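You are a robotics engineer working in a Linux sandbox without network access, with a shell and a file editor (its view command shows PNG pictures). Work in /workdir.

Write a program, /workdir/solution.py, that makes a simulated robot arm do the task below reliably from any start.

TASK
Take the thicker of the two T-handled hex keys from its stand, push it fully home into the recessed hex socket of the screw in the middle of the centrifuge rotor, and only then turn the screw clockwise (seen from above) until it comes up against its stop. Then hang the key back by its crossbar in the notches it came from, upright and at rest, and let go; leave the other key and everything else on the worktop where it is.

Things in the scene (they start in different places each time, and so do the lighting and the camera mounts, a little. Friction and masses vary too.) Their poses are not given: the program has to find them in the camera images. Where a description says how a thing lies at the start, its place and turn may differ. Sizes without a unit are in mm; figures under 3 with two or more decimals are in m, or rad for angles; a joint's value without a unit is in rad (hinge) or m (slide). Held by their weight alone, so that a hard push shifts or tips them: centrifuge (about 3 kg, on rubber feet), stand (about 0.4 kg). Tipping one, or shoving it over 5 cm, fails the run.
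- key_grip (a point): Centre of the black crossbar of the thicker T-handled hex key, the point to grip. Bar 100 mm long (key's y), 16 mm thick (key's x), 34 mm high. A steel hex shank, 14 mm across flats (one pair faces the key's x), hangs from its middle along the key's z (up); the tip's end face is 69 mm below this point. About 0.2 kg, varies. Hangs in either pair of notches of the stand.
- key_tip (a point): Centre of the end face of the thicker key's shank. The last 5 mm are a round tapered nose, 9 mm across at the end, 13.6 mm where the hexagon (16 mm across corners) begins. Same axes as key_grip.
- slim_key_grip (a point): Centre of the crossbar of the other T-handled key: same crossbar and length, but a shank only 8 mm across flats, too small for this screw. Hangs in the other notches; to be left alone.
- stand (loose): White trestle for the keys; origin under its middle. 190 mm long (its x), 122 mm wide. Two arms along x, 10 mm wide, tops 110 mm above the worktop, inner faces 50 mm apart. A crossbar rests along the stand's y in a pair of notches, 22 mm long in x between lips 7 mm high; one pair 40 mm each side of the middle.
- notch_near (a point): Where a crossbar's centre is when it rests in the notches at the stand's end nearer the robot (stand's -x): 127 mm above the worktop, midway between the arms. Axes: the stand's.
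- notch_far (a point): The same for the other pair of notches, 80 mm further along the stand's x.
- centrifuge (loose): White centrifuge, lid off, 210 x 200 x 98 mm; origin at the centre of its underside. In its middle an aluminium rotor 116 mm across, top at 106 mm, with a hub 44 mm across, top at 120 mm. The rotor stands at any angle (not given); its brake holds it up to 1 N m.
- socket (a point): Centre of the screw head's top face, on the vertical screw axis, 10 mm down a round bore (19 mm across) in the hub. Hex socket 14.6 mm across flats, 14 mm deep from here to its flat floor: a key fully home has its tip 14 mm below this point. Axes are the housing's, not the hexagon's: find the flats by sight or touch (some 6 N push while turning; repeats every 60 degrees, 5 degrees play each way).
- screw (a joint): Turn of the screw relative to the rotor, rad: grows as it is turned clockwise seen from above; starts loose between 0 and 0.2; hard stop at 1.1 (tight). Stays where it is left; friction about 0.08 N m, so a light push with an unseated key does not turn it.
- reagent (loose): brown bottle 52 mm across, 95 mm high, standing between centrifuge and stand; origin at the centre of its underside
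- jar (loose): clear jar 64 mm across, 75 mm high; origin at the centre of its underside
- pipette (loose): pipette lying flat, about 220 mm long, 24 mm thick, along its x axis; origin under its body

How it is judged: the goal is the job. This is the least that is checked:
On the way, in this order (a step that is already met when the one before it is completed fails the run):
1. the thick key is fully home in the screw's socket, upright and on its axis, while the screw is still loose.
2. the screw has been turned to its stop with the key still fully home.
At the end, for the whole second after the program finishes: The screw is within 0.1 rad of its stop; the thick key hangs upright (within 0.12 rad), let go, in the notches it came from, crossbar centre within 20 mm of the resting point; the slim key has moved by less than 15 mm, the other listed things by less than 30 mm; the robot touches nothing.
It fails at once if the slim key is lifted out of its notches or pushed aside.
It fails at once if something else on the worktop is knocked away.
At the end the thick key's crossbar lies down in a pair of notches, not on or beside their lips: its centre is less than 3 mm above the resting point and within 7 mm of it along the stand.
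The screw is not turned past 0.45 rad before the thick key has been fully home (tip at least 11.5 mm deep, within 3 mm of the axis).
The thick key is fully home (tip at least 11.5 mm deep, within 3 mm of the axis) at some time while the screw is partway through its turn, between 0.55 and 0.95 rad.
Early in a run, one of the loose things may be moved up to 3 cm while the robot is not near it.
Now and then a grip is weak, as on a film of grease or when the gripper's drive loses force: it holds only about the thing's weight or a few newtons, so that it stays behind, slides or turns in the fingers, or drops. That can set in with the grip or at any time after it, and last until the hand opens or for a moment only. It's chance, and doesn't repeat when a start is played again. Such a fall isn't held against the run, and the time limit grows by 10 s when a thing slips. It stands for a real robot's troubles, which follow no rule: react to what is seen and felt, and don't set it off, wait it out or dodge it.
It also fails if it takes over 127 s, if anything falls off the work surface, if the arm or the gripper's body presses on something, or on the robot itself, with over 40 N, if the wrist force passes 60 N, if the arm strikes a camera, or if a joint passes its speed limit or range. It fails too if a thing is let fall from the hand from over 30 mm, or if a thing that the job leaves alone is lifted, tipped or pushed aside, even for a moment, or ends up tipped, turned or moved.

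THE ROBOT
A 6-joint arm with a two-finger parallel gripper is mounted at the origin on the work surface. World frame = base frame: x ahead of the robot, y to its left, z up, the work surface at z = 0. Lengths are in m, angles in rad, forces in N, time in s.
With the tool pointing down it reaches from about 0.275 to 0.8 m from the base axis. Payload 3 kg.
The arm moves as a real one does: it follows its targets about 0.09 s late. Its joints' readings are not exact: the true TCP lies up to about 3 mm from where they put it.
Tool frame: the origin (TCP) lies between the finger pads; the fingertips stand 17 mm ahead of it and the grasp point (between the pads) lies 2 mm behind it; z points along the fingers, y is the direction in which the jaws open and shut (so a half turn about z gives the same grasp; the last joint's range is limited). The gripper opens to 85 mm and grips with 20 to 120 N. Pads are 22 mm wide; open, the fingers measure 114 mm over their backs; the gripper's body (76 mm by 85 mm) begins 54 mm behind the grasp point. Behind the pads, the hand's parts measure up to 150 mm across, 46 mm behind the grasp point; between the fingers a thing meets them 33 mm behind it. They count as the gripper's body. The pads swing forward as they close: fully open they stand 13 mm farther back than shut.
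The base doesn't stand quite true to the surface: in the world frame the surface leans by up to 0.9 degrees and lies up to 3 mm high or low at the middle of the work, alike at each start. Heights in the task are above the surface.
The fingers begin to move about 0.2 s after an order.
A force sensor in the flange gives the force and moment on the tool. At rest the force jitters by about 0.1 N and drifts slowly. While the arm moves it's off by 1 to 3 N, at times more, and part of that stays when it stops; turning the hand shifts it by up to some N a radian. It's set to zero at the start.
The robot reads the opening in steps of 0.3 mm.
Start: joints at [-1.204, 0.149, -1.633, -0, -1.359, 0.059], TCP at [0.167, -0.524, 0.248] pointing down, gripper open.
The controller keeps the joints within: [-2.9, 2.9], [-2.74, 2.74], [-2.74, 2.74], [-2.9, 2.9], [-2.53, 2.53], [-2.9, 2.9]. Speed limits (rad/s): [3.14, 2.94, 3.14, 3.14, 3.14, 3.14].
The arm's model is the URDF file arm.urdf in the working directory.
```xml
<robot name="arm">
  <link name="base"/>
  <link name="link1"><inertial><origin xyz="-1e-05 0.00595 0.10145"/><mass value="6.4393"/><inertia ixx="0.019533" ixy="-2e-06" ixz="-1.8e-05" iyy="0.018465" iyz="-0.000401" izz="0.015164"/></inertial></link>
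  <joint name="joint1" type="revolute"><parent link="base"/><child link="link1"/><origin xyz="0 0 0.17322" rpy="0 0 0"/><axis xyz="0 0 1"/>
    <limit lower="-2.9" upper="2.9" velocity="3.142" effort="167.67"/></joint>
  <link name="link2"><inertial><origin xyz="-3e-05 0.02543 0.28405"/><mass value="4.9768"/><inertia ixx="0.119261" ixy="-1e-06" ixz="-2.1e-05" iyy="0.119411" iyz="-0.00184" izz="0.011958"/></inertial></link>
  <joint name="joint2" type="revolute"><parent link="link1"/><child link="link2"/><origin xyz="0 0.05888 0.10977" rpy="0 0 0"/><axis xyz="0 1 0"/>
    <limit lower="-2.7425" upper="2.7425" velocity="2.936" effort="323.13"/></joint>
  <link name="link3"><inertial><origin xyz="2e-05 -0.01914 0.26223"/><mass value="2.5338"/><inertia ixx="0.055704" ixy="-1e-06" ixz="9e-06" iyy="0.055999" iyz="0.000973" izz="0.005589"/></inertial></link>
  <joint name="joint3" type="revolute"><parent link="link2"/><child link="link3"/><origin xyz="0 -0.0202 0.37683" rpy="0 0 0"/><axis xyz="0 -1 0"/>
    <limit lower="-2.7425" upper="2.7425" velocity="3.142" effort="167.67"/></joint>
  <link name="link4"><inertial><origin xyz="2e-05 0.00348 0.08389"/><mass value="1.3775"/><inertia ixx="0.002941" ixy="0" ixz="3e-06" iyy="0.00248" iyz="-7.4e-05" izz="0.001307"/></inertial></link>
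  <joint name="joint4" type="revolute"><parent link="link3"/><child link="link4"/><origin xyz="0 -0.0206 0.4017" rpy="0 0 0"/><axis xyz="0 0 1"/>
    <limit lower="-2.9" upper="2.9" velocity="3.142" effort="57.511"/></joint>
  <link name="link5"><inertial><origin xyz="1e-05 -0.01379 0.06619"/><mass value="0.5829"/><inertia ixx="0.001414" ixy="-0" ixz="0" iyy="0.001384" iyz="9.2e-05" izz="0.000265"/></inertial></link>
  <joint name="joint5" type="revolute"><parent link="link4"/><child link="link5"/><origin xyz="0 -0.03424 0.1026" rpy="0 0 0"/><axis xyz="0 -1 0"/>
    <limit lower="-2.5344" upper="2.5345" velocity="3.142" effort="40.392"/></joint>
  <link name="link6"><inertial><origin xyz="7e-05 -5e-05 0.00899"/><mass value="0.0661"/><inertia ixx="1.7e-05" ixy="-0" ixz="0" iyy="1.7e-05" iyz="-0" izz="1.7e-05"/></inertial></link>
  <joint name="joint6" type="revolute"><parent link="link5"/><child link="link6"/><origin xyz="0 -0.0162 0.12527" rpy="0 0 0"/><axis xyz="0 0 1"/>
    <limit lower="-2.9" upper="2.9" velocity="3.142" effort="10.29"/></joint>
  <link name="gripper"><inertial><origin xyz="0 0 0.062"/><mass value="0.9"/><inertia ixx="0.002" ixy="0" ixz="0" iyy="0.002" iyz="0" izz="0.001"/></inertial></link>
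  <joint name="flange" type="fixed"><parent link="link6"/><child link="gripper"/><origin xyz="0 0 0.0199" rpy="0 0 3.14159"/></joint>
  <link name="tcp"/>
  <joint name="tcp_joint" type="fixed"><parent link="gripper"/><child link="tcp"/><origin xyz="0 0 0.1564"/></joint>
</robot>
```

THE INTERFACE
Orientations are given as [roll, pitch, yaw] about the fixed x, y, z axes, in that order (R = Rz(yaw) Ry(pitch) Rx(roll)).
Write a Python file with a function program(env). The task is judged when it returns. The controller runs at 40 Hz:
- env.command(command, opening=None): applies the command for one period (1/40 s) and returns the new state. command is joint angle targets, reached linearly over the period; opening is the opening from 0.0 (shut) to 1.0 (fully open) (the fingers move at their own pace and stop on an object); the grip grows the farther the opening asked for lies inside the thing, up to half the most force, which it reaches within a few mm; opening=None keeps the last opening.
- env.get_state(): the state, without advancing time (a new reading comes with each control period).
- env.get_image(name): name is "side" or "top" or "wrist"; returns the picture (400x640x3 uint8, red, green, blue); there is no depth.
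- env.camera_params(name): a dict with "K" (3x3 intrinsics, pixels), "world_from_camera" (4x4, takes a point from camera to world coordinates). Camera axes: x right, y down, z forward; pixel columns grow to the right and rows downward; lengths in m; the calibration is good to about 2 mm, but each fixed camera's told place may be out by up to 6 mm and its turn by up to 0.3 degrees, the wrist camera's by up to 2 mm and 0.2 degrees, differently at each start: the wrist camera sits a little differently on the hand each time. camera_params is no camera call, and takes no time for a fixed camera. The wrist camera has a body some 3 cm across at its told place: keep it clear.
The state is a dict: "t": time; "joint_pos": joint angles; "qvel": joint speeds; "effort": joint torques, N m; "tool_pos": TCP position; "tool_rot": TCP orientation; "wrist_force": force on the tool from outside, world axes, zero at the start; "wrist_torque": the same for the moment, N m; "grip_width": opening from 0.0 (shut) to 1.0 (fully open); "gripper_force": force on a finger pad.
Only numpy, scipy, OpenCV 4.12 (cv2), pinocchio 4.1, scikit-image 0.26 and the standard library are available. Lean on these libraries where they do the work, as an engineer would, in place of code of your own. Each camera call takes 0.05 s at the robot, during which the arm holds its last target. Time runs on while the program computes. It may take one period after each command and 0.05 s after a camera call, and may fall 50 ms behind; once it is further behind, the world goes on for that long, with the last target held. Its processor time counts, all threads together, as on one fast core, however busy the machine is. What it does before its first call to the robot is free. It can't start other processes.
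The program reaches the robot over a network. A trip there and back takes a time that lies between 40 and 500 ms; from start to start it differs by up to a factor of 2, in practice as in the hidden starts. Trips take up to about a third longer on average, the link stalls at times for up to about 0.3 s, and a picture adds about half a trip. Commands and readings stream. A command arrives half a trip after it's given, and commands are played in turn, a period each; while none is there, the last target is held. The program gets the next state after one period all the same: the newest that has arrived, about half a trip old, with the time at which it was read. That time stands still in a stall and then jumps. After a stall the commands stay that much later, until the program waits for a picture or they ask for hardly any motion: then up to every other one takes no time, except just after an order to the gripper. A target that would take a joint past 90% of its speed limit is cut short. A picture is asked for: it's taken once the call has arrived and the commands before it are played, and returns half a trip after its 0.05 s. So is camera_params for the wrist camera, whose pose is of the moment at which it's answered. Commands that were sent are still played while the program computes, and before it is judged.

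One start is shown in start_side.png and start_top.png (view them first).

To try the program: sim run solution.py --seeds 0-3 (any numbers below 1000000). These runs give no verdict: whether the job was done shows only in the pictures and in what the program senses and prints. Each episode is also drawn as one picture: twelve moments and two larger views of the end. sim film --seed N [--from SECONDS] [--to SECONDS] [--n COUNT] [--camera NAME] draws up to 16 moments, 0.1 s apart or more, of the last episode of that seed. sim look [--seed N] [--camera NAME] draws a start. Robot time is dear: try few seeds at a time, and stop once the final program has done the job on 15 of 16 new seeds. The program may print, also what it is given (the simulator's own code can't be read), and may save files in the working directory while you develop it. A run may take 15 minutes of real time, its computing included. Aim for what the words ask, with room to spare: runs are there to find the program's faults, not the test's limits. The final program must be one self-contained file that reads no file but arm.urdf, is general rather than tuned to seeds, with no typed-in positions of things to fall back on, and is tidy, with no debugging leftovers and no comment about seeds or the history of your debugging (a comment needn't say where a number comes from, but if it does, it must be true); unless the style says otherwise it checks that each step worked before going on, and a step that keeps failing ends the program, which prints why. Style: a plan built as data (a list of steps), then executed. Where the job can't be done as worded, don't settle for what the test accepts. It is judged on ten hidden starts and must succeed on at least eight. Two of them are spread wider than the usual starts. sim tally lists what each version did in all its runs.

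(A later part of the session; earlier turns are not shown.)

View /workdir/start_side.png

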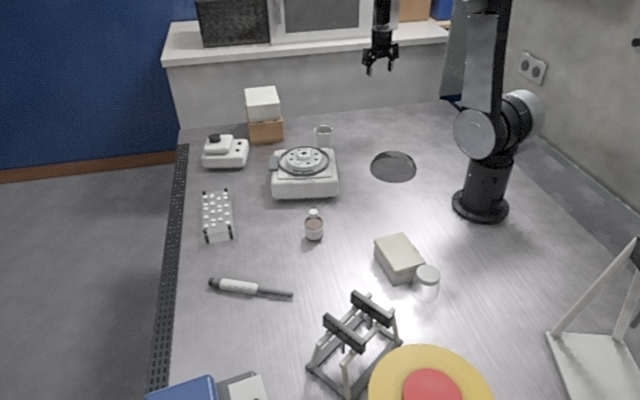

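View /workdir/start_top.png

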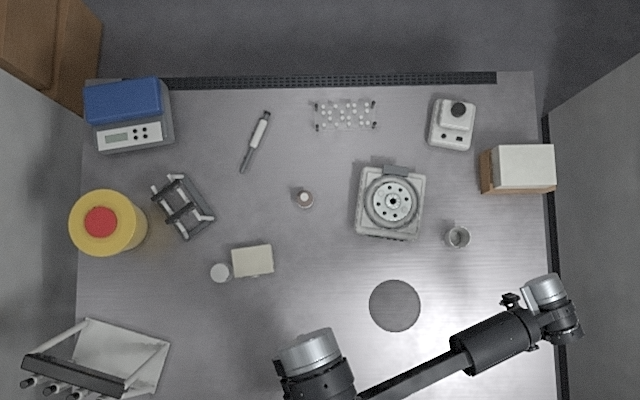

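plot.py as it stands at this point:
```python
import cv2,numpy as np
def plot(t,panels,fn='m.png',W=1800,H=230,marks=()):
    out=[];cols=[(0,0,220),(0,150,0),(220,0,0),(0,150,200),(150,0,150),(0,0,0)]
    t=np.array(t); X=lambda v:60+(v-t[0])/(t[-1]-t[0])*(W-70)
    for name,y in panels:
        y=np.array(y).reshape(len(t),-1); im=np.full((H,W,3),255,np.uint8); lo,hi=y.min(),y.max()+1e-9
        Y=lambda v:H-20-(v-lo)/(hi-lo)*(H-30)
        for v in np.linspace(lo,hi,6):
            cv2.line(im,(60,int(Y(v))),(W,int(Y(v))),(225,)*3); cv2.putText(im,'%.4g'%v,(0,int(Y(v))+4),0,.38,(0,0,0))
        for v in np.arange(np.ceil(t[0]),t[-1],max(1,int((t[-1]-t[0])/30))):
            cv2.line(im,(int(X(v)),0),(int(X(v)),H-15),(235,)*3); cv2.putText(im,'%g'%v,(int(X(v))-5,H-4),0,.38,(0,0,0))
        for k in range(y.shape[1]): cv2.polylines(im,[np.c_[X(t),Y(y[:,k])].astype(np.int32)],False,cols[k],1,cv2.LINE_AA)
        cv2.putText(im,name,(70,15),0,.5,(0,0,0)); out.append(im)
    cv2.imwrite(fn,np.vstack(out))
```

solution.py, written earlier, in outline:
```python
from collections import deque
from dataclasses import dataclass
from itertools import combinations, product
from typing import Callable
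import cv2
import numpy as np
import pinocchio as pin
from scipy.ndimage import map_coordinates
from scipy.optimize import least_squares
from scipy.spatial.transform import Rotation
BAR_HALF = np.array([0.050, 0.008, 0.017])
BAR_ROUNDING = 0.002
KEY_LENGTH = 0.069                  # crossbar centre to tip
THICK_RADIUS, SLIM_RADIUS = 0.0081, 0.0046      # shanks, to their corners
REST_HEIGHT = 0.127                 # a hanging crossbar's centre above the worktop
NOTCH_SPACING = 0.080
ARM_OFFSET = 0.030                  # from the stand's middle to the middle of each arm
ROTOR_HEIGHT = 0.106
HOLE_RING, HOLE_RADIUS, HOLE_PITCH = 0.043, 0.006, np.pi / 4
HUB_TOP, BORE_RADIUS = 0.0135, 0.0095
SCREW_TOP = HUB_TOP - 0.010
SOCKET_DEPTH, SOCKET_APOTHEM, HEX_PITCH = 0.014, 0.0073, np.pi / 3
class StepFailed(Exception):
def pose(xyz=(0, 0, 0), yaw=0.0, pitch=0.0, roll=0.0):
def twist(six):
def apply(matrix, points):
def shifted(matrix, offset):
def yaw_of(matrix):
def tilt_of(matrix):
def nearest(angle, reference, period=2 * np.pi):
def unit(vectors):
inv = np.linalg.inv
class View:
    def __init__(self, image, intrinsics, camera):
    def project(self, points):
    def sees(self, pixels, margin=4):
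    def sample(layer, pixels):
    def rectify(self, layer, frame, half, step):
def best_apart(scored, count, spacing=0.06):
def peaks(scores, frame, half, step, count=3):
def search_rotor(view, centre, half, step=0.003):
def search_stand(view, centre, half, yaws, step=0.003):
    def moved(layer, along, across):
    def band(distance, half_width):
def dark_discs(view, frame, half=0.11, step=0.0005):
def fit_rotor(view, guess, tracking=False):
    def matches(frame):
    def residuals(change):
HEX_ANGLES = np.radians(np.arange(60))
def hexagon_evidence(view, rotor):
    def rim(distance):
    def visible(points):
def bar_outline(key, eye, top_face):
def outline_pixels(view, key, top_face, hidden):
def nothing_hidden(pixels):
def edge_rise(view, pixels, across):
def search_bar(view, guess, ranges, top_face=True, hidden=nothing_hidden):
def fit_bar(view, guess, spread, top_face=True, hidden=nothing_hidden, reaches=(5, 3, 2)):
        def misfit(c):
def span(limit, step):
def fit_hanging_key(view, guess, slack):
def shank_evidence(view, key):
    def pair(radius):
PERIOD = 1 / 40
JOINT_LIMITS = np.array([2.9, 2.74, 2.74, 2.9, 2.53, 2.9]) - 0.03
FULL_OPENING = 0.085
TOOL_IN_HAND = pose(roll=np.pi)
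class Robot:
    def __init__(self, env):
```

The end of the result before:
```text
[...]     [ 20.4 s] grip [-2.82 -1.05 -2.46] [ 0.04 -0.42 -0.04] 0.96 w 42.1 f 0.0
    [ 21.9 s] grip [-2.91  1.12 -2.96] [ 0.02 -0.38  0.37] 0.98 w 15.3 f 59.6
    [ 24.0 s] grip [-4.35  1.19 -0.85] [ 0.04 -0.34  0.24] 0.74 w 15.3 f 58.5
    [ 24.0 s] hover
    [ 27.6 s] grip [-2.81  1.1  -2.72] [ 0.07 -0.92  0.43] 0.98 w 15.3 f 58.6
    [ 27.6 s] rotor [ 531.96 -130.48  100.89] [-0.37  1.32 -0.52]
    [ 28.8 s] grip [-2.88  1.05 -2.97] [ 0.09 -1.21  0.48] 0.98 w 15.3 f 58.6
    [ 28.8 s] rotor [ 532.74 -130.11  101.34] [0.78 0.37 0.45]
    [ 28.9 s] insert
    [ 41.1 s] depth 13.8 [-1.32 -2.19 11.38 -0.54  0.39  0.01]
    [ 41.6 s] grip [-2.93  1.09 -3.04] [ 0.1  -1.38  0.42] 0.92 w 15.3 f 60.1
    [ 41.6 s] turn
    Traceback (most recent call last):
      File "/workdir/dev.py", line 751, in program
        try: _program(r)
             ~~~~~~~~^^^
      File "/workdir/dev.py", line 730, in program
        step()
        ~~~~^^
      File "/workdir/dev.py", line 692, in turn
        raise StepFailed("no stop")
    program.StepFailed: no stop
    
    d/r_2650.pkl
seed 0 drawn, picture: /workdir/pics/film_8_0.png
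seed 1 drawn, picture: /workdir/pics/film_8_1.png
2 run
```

```bash
cd /workdir; cat > rv.py <<'E'
import pickle,sys,cv2,numpy as np
from plot import plot
from scipy.spatial.transform import Rotation as R
D=pickle.load(open('d/r_%s.pkl'%sys.argv[1],'rb')); t0,t1=map(float,sys.argv[2:4])
im=[]
for n,i,s in D['im']:
    if t0<=s['t']<=t1: i=i.copy(); cv2.putText(i,'%.1f'%s['t'],(5,20),0,.6,(255,0,0),2); im.append(i)
while len(im)%3 or not im: im.append(np.zeros((400,640,3),np.uint8))
cv2.imwrite('m0.png',np.vstack([np.hstack(im[i:i+3]) for i in range(0,len(im),3)])[...,::-1])
if len(sys.argv)>4: t0,t1=map(float,sys.argv[4:6])
k=[i for i,l in enumerate(D['log']) if t0<=l[2]['t']<=t1]; L=[D['log'][i] for i in k]; E=[D['extra'][i] for i in k]
t=[l[2]['t'] for l in L]; g=lambda k:np.array([l[2][k] for l in L]); P=np.array([e[0] for e in E]); W=np.array([e[1] for e in E])
plot(t,[('z meas/cmd',np.c_[g('tool_pos')[:,2],P[:,2]]*1e3),('xy meas, cmd',(np.c_[g('tool_pos')[:,:2],P[:,:2]]-np.tile(P[0,:2],2))*1e3),('yaw',g('tool_rot')[:,2]),('F',W[:,:3]),('Mxy',W[:,3:5]),('Mz',W[:,5]),('width',g('grip_width')*85),('gf',g('gripper_force'))],H=200)
E
python rv.py 0136 0 100; cp m0.png m1.png; python rv.py 2650 13 100 28.9 100
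```

View /workdir/m.png

View /workdir/m0.png

View /workdir/m1.png

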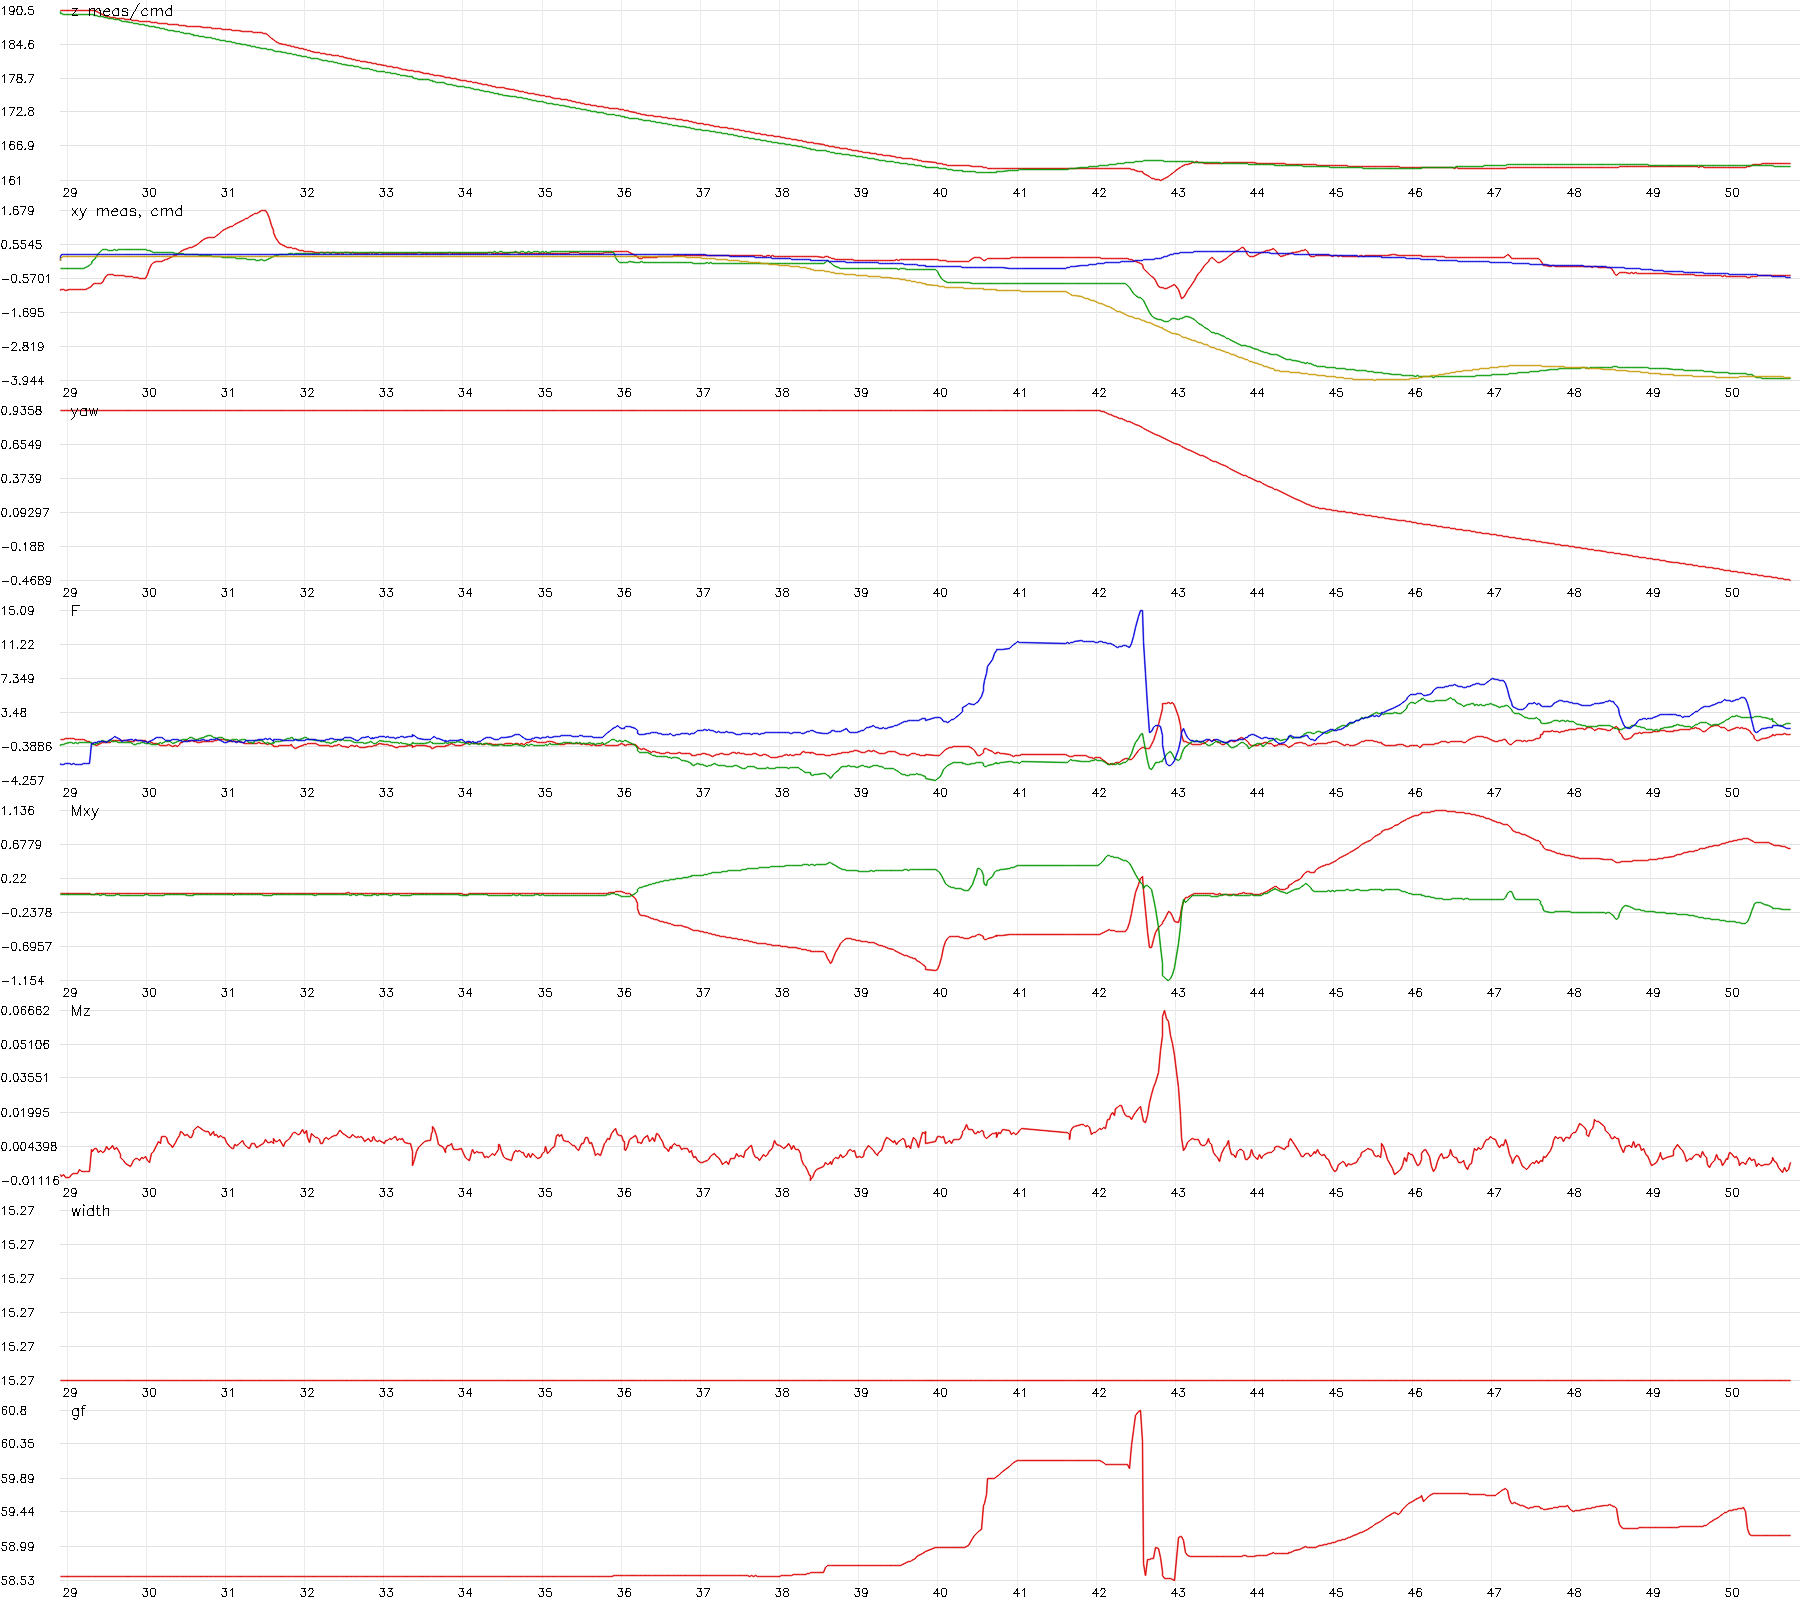

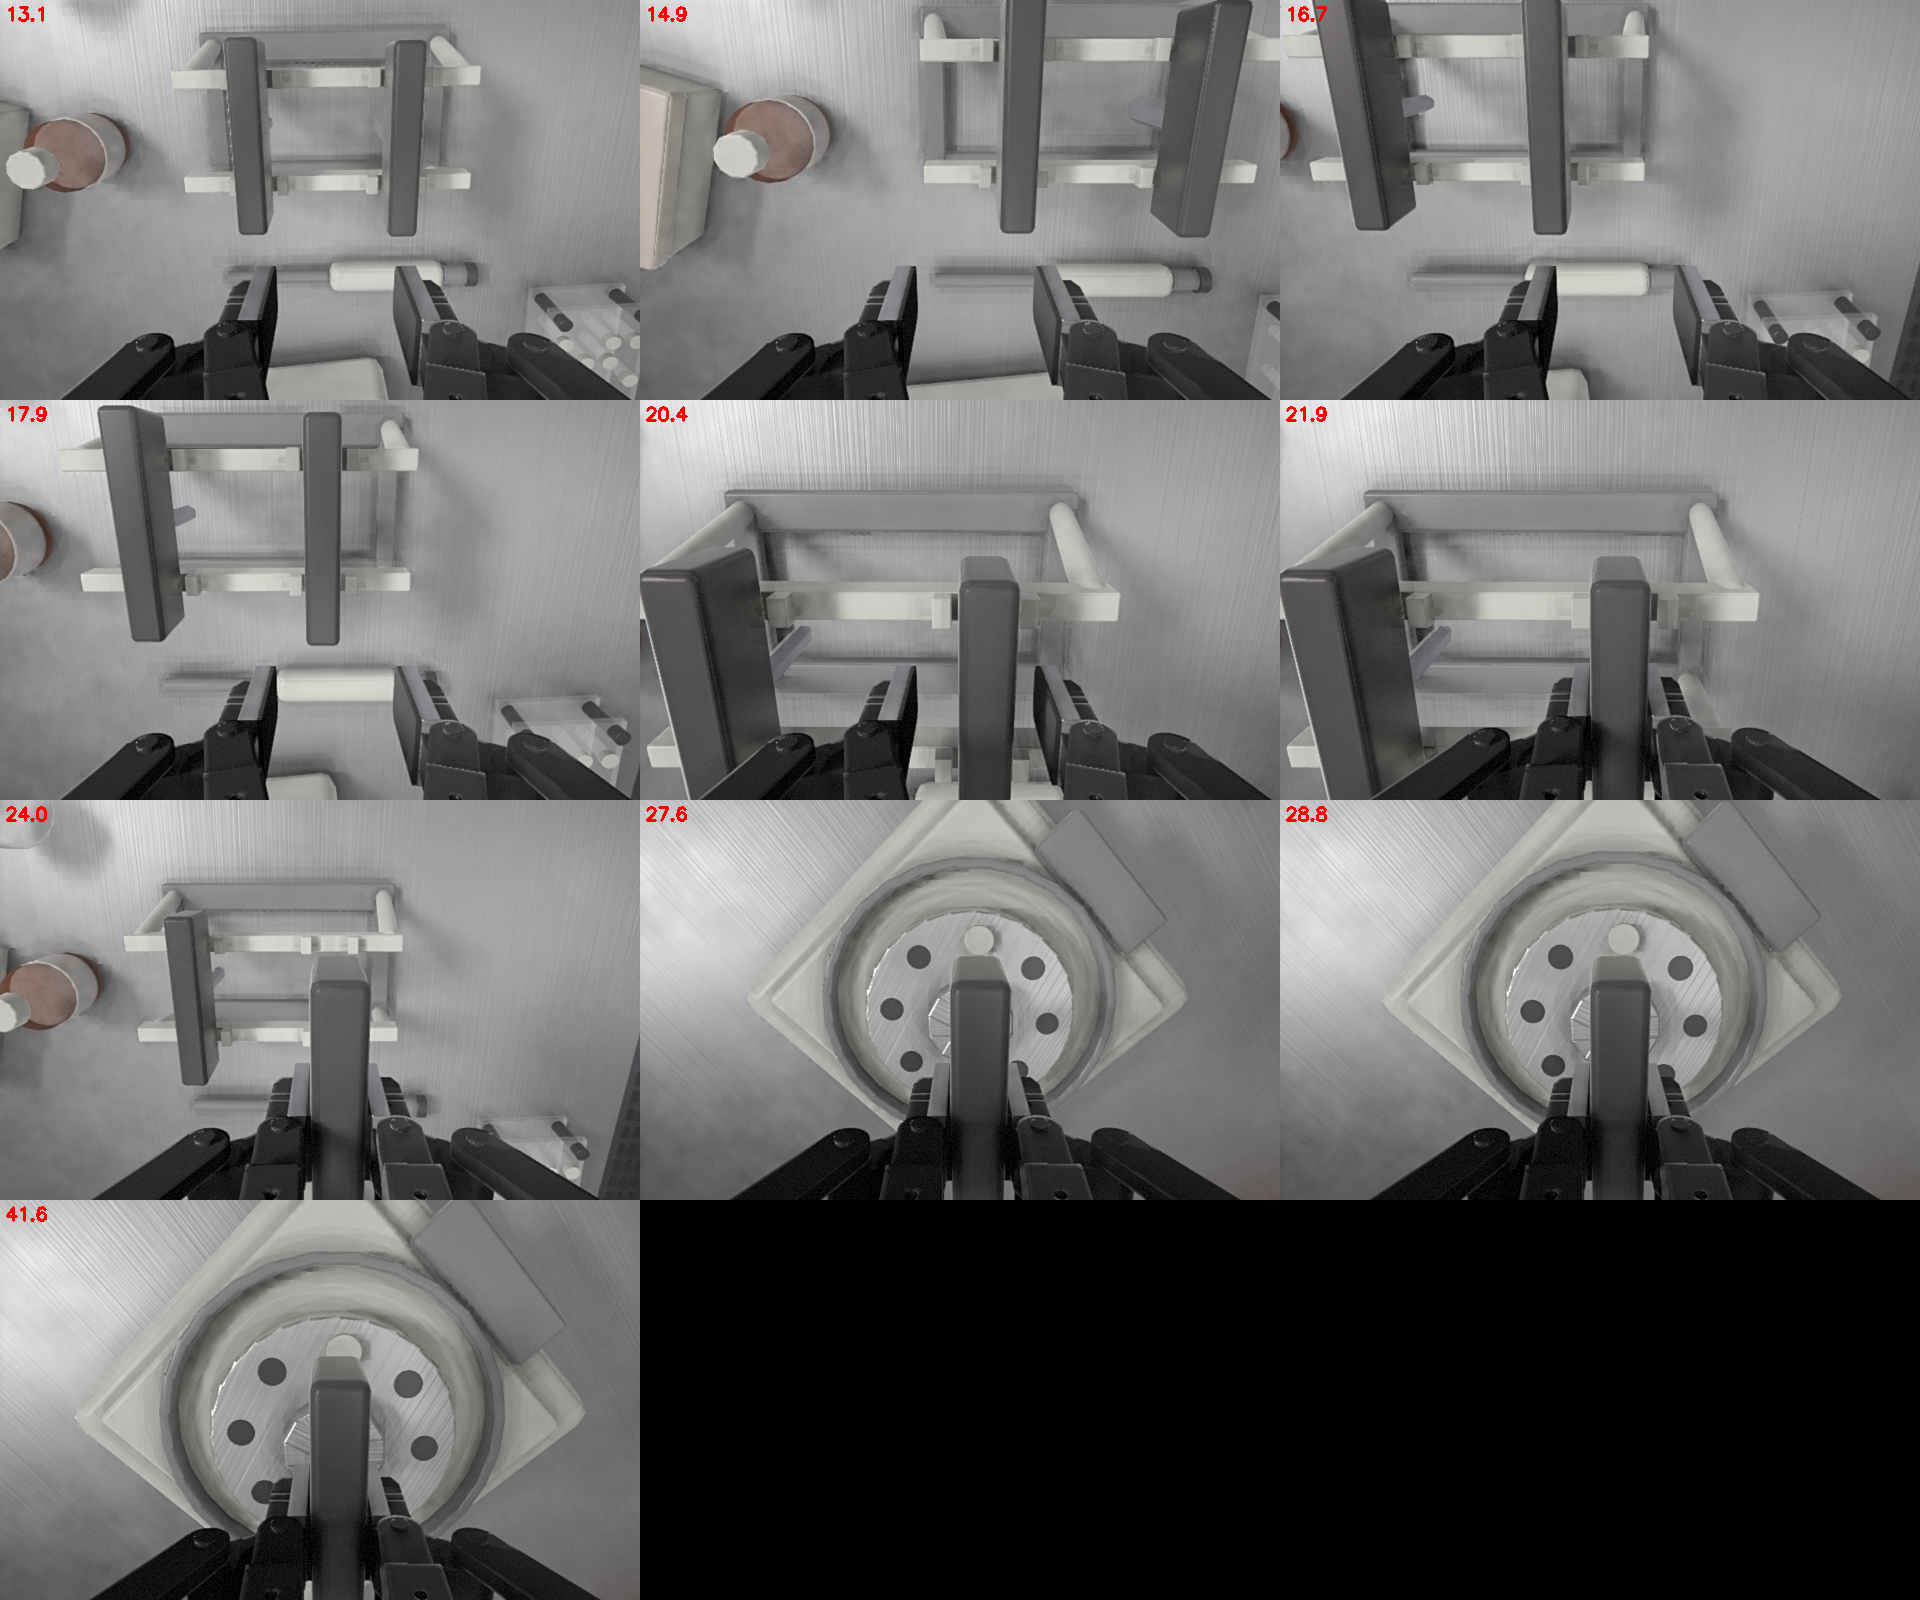

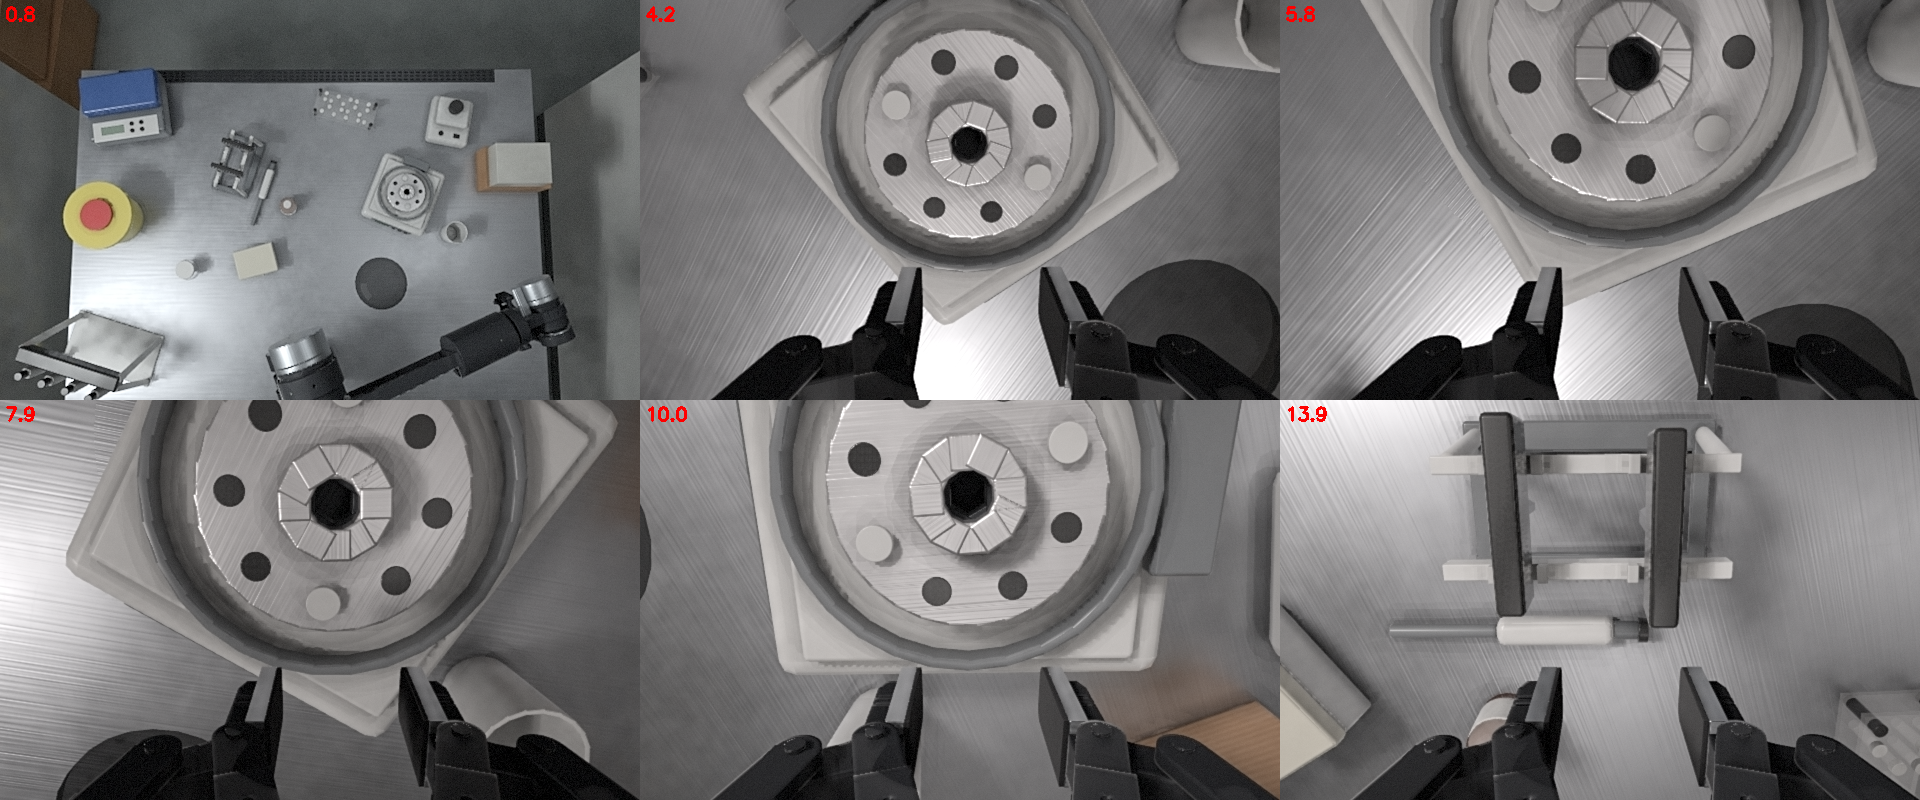

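```bash
cd /workdir; cat > lib.py <<'E'
from solution import *
import solution as S, pickle
np.set_printoptions(precision=2,suppress=True,linewidth=170)
class Fake:
    def __init__(s,D): s.D=D
    def get_state(s): return s.D['s0']
    def camera_params(s,n): return s.D['cams'][n]
def load(n):
    D=pickle.load(open(f'd/r_{n}.pkl','rb')); r=Robot(Fake(D)); V=[]
    for nm,im,s in D['im']:
        if nm=='wrist': h=r.forward(s['joint_pos']); v=View(im,r.intrinsics,h@r.camera); v.hand=h
        else: v=View(im,D['cams'][nm]['K'],D['cams'][nm]['world_from_camera'])
        v.t=s['t']; v.im=im; v.state=s; V.append(v)
    return D,r,V
def at(V,t): return min(V,key=lambda v:abs(v.t-t))
E
python - <<'E'
from lib import *
D,r,V=load('2650')
z=lambda v,x,y,w,h,k:cv2.resize(v.im[y:y+h,x:x+w],None,fx=k,fy=k,interpolation=cv2.INTER_CUBIC)
cv2.imwrite('m.png',np.hstack([z(at(V,21.9),290,140,100,260,4),z(at(V,20.4),0,140,200,260,4),z(at(V,17.9),280,0,100,260,4)])[...,::-1])
v=at(V,21.9); print(v.grey[150:200,340].round()); print(v.grey[240,300:380].round()); v=at(V,17.9); print(v.grey[5:25,322].round(),v.grey[232:252,322].round(),v.grey[120,298:348].round())
E
```

View /workdir/m.png

```text
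[151. 150. 148. 150. 152. 148. 126. 119. 119. 118. 118. 118. 117. 116. 117. 114. 116. 114. 115. 115. 115. 113. 113. 113. 111. 112. 111. 113. 111. 105.  86.  79.  75.
  78.  83.  81.  77.  80.  81.  87.  90.  92.  90.  88.  92.  89.  91.  90.  89.  87.]
[154. 158. 157. 158. 157. 157. 156. 158. 158. 158. 133.  90.  77.  73.  76.  80.  81.  85.  82.  80.  85.  88.  90.  86.  87.  89.  85.  86.  85.  87.  84.  91.  87.
  88.  85.  87.  89.  89.  88.  87.  87.  84.  84.  85.  84.  86.  87.  84.  88.  85.  86.  84.  86.  86.  82.  84.  84.  85.  83.  81.  75.  71.  68.  64.  62.  56.
  53.  51.  71. 108. 133. 137. 136. 134. 125. 124. 128. 119. 117. 122.]
[162. 163. 163. 163. 166. 165. 152.  90.  79.  83.  85.  90.  97.  99.  95.  96.  95.  95.  95.  98.] [104. 105. 105. 103. 104. 103. 105. 107. 104. 105. 101.  87.  83. 115. 167. 177. 172. 170. 171. 167.] [150. 150. 151. 150. 154. 154. 115.  90.  84.  86. 101.  96.  94.  89.  92.  92.  92.  92.  92.  91.  88.  92.  91.  88.  88.  86.  87.  89.  87.  87.  89.  88.  90.
  89.  88.  85.  89.  88.  80.  69.  60.  67.  85. 132. 138. 139. 138. 136. 133. 137.]
```

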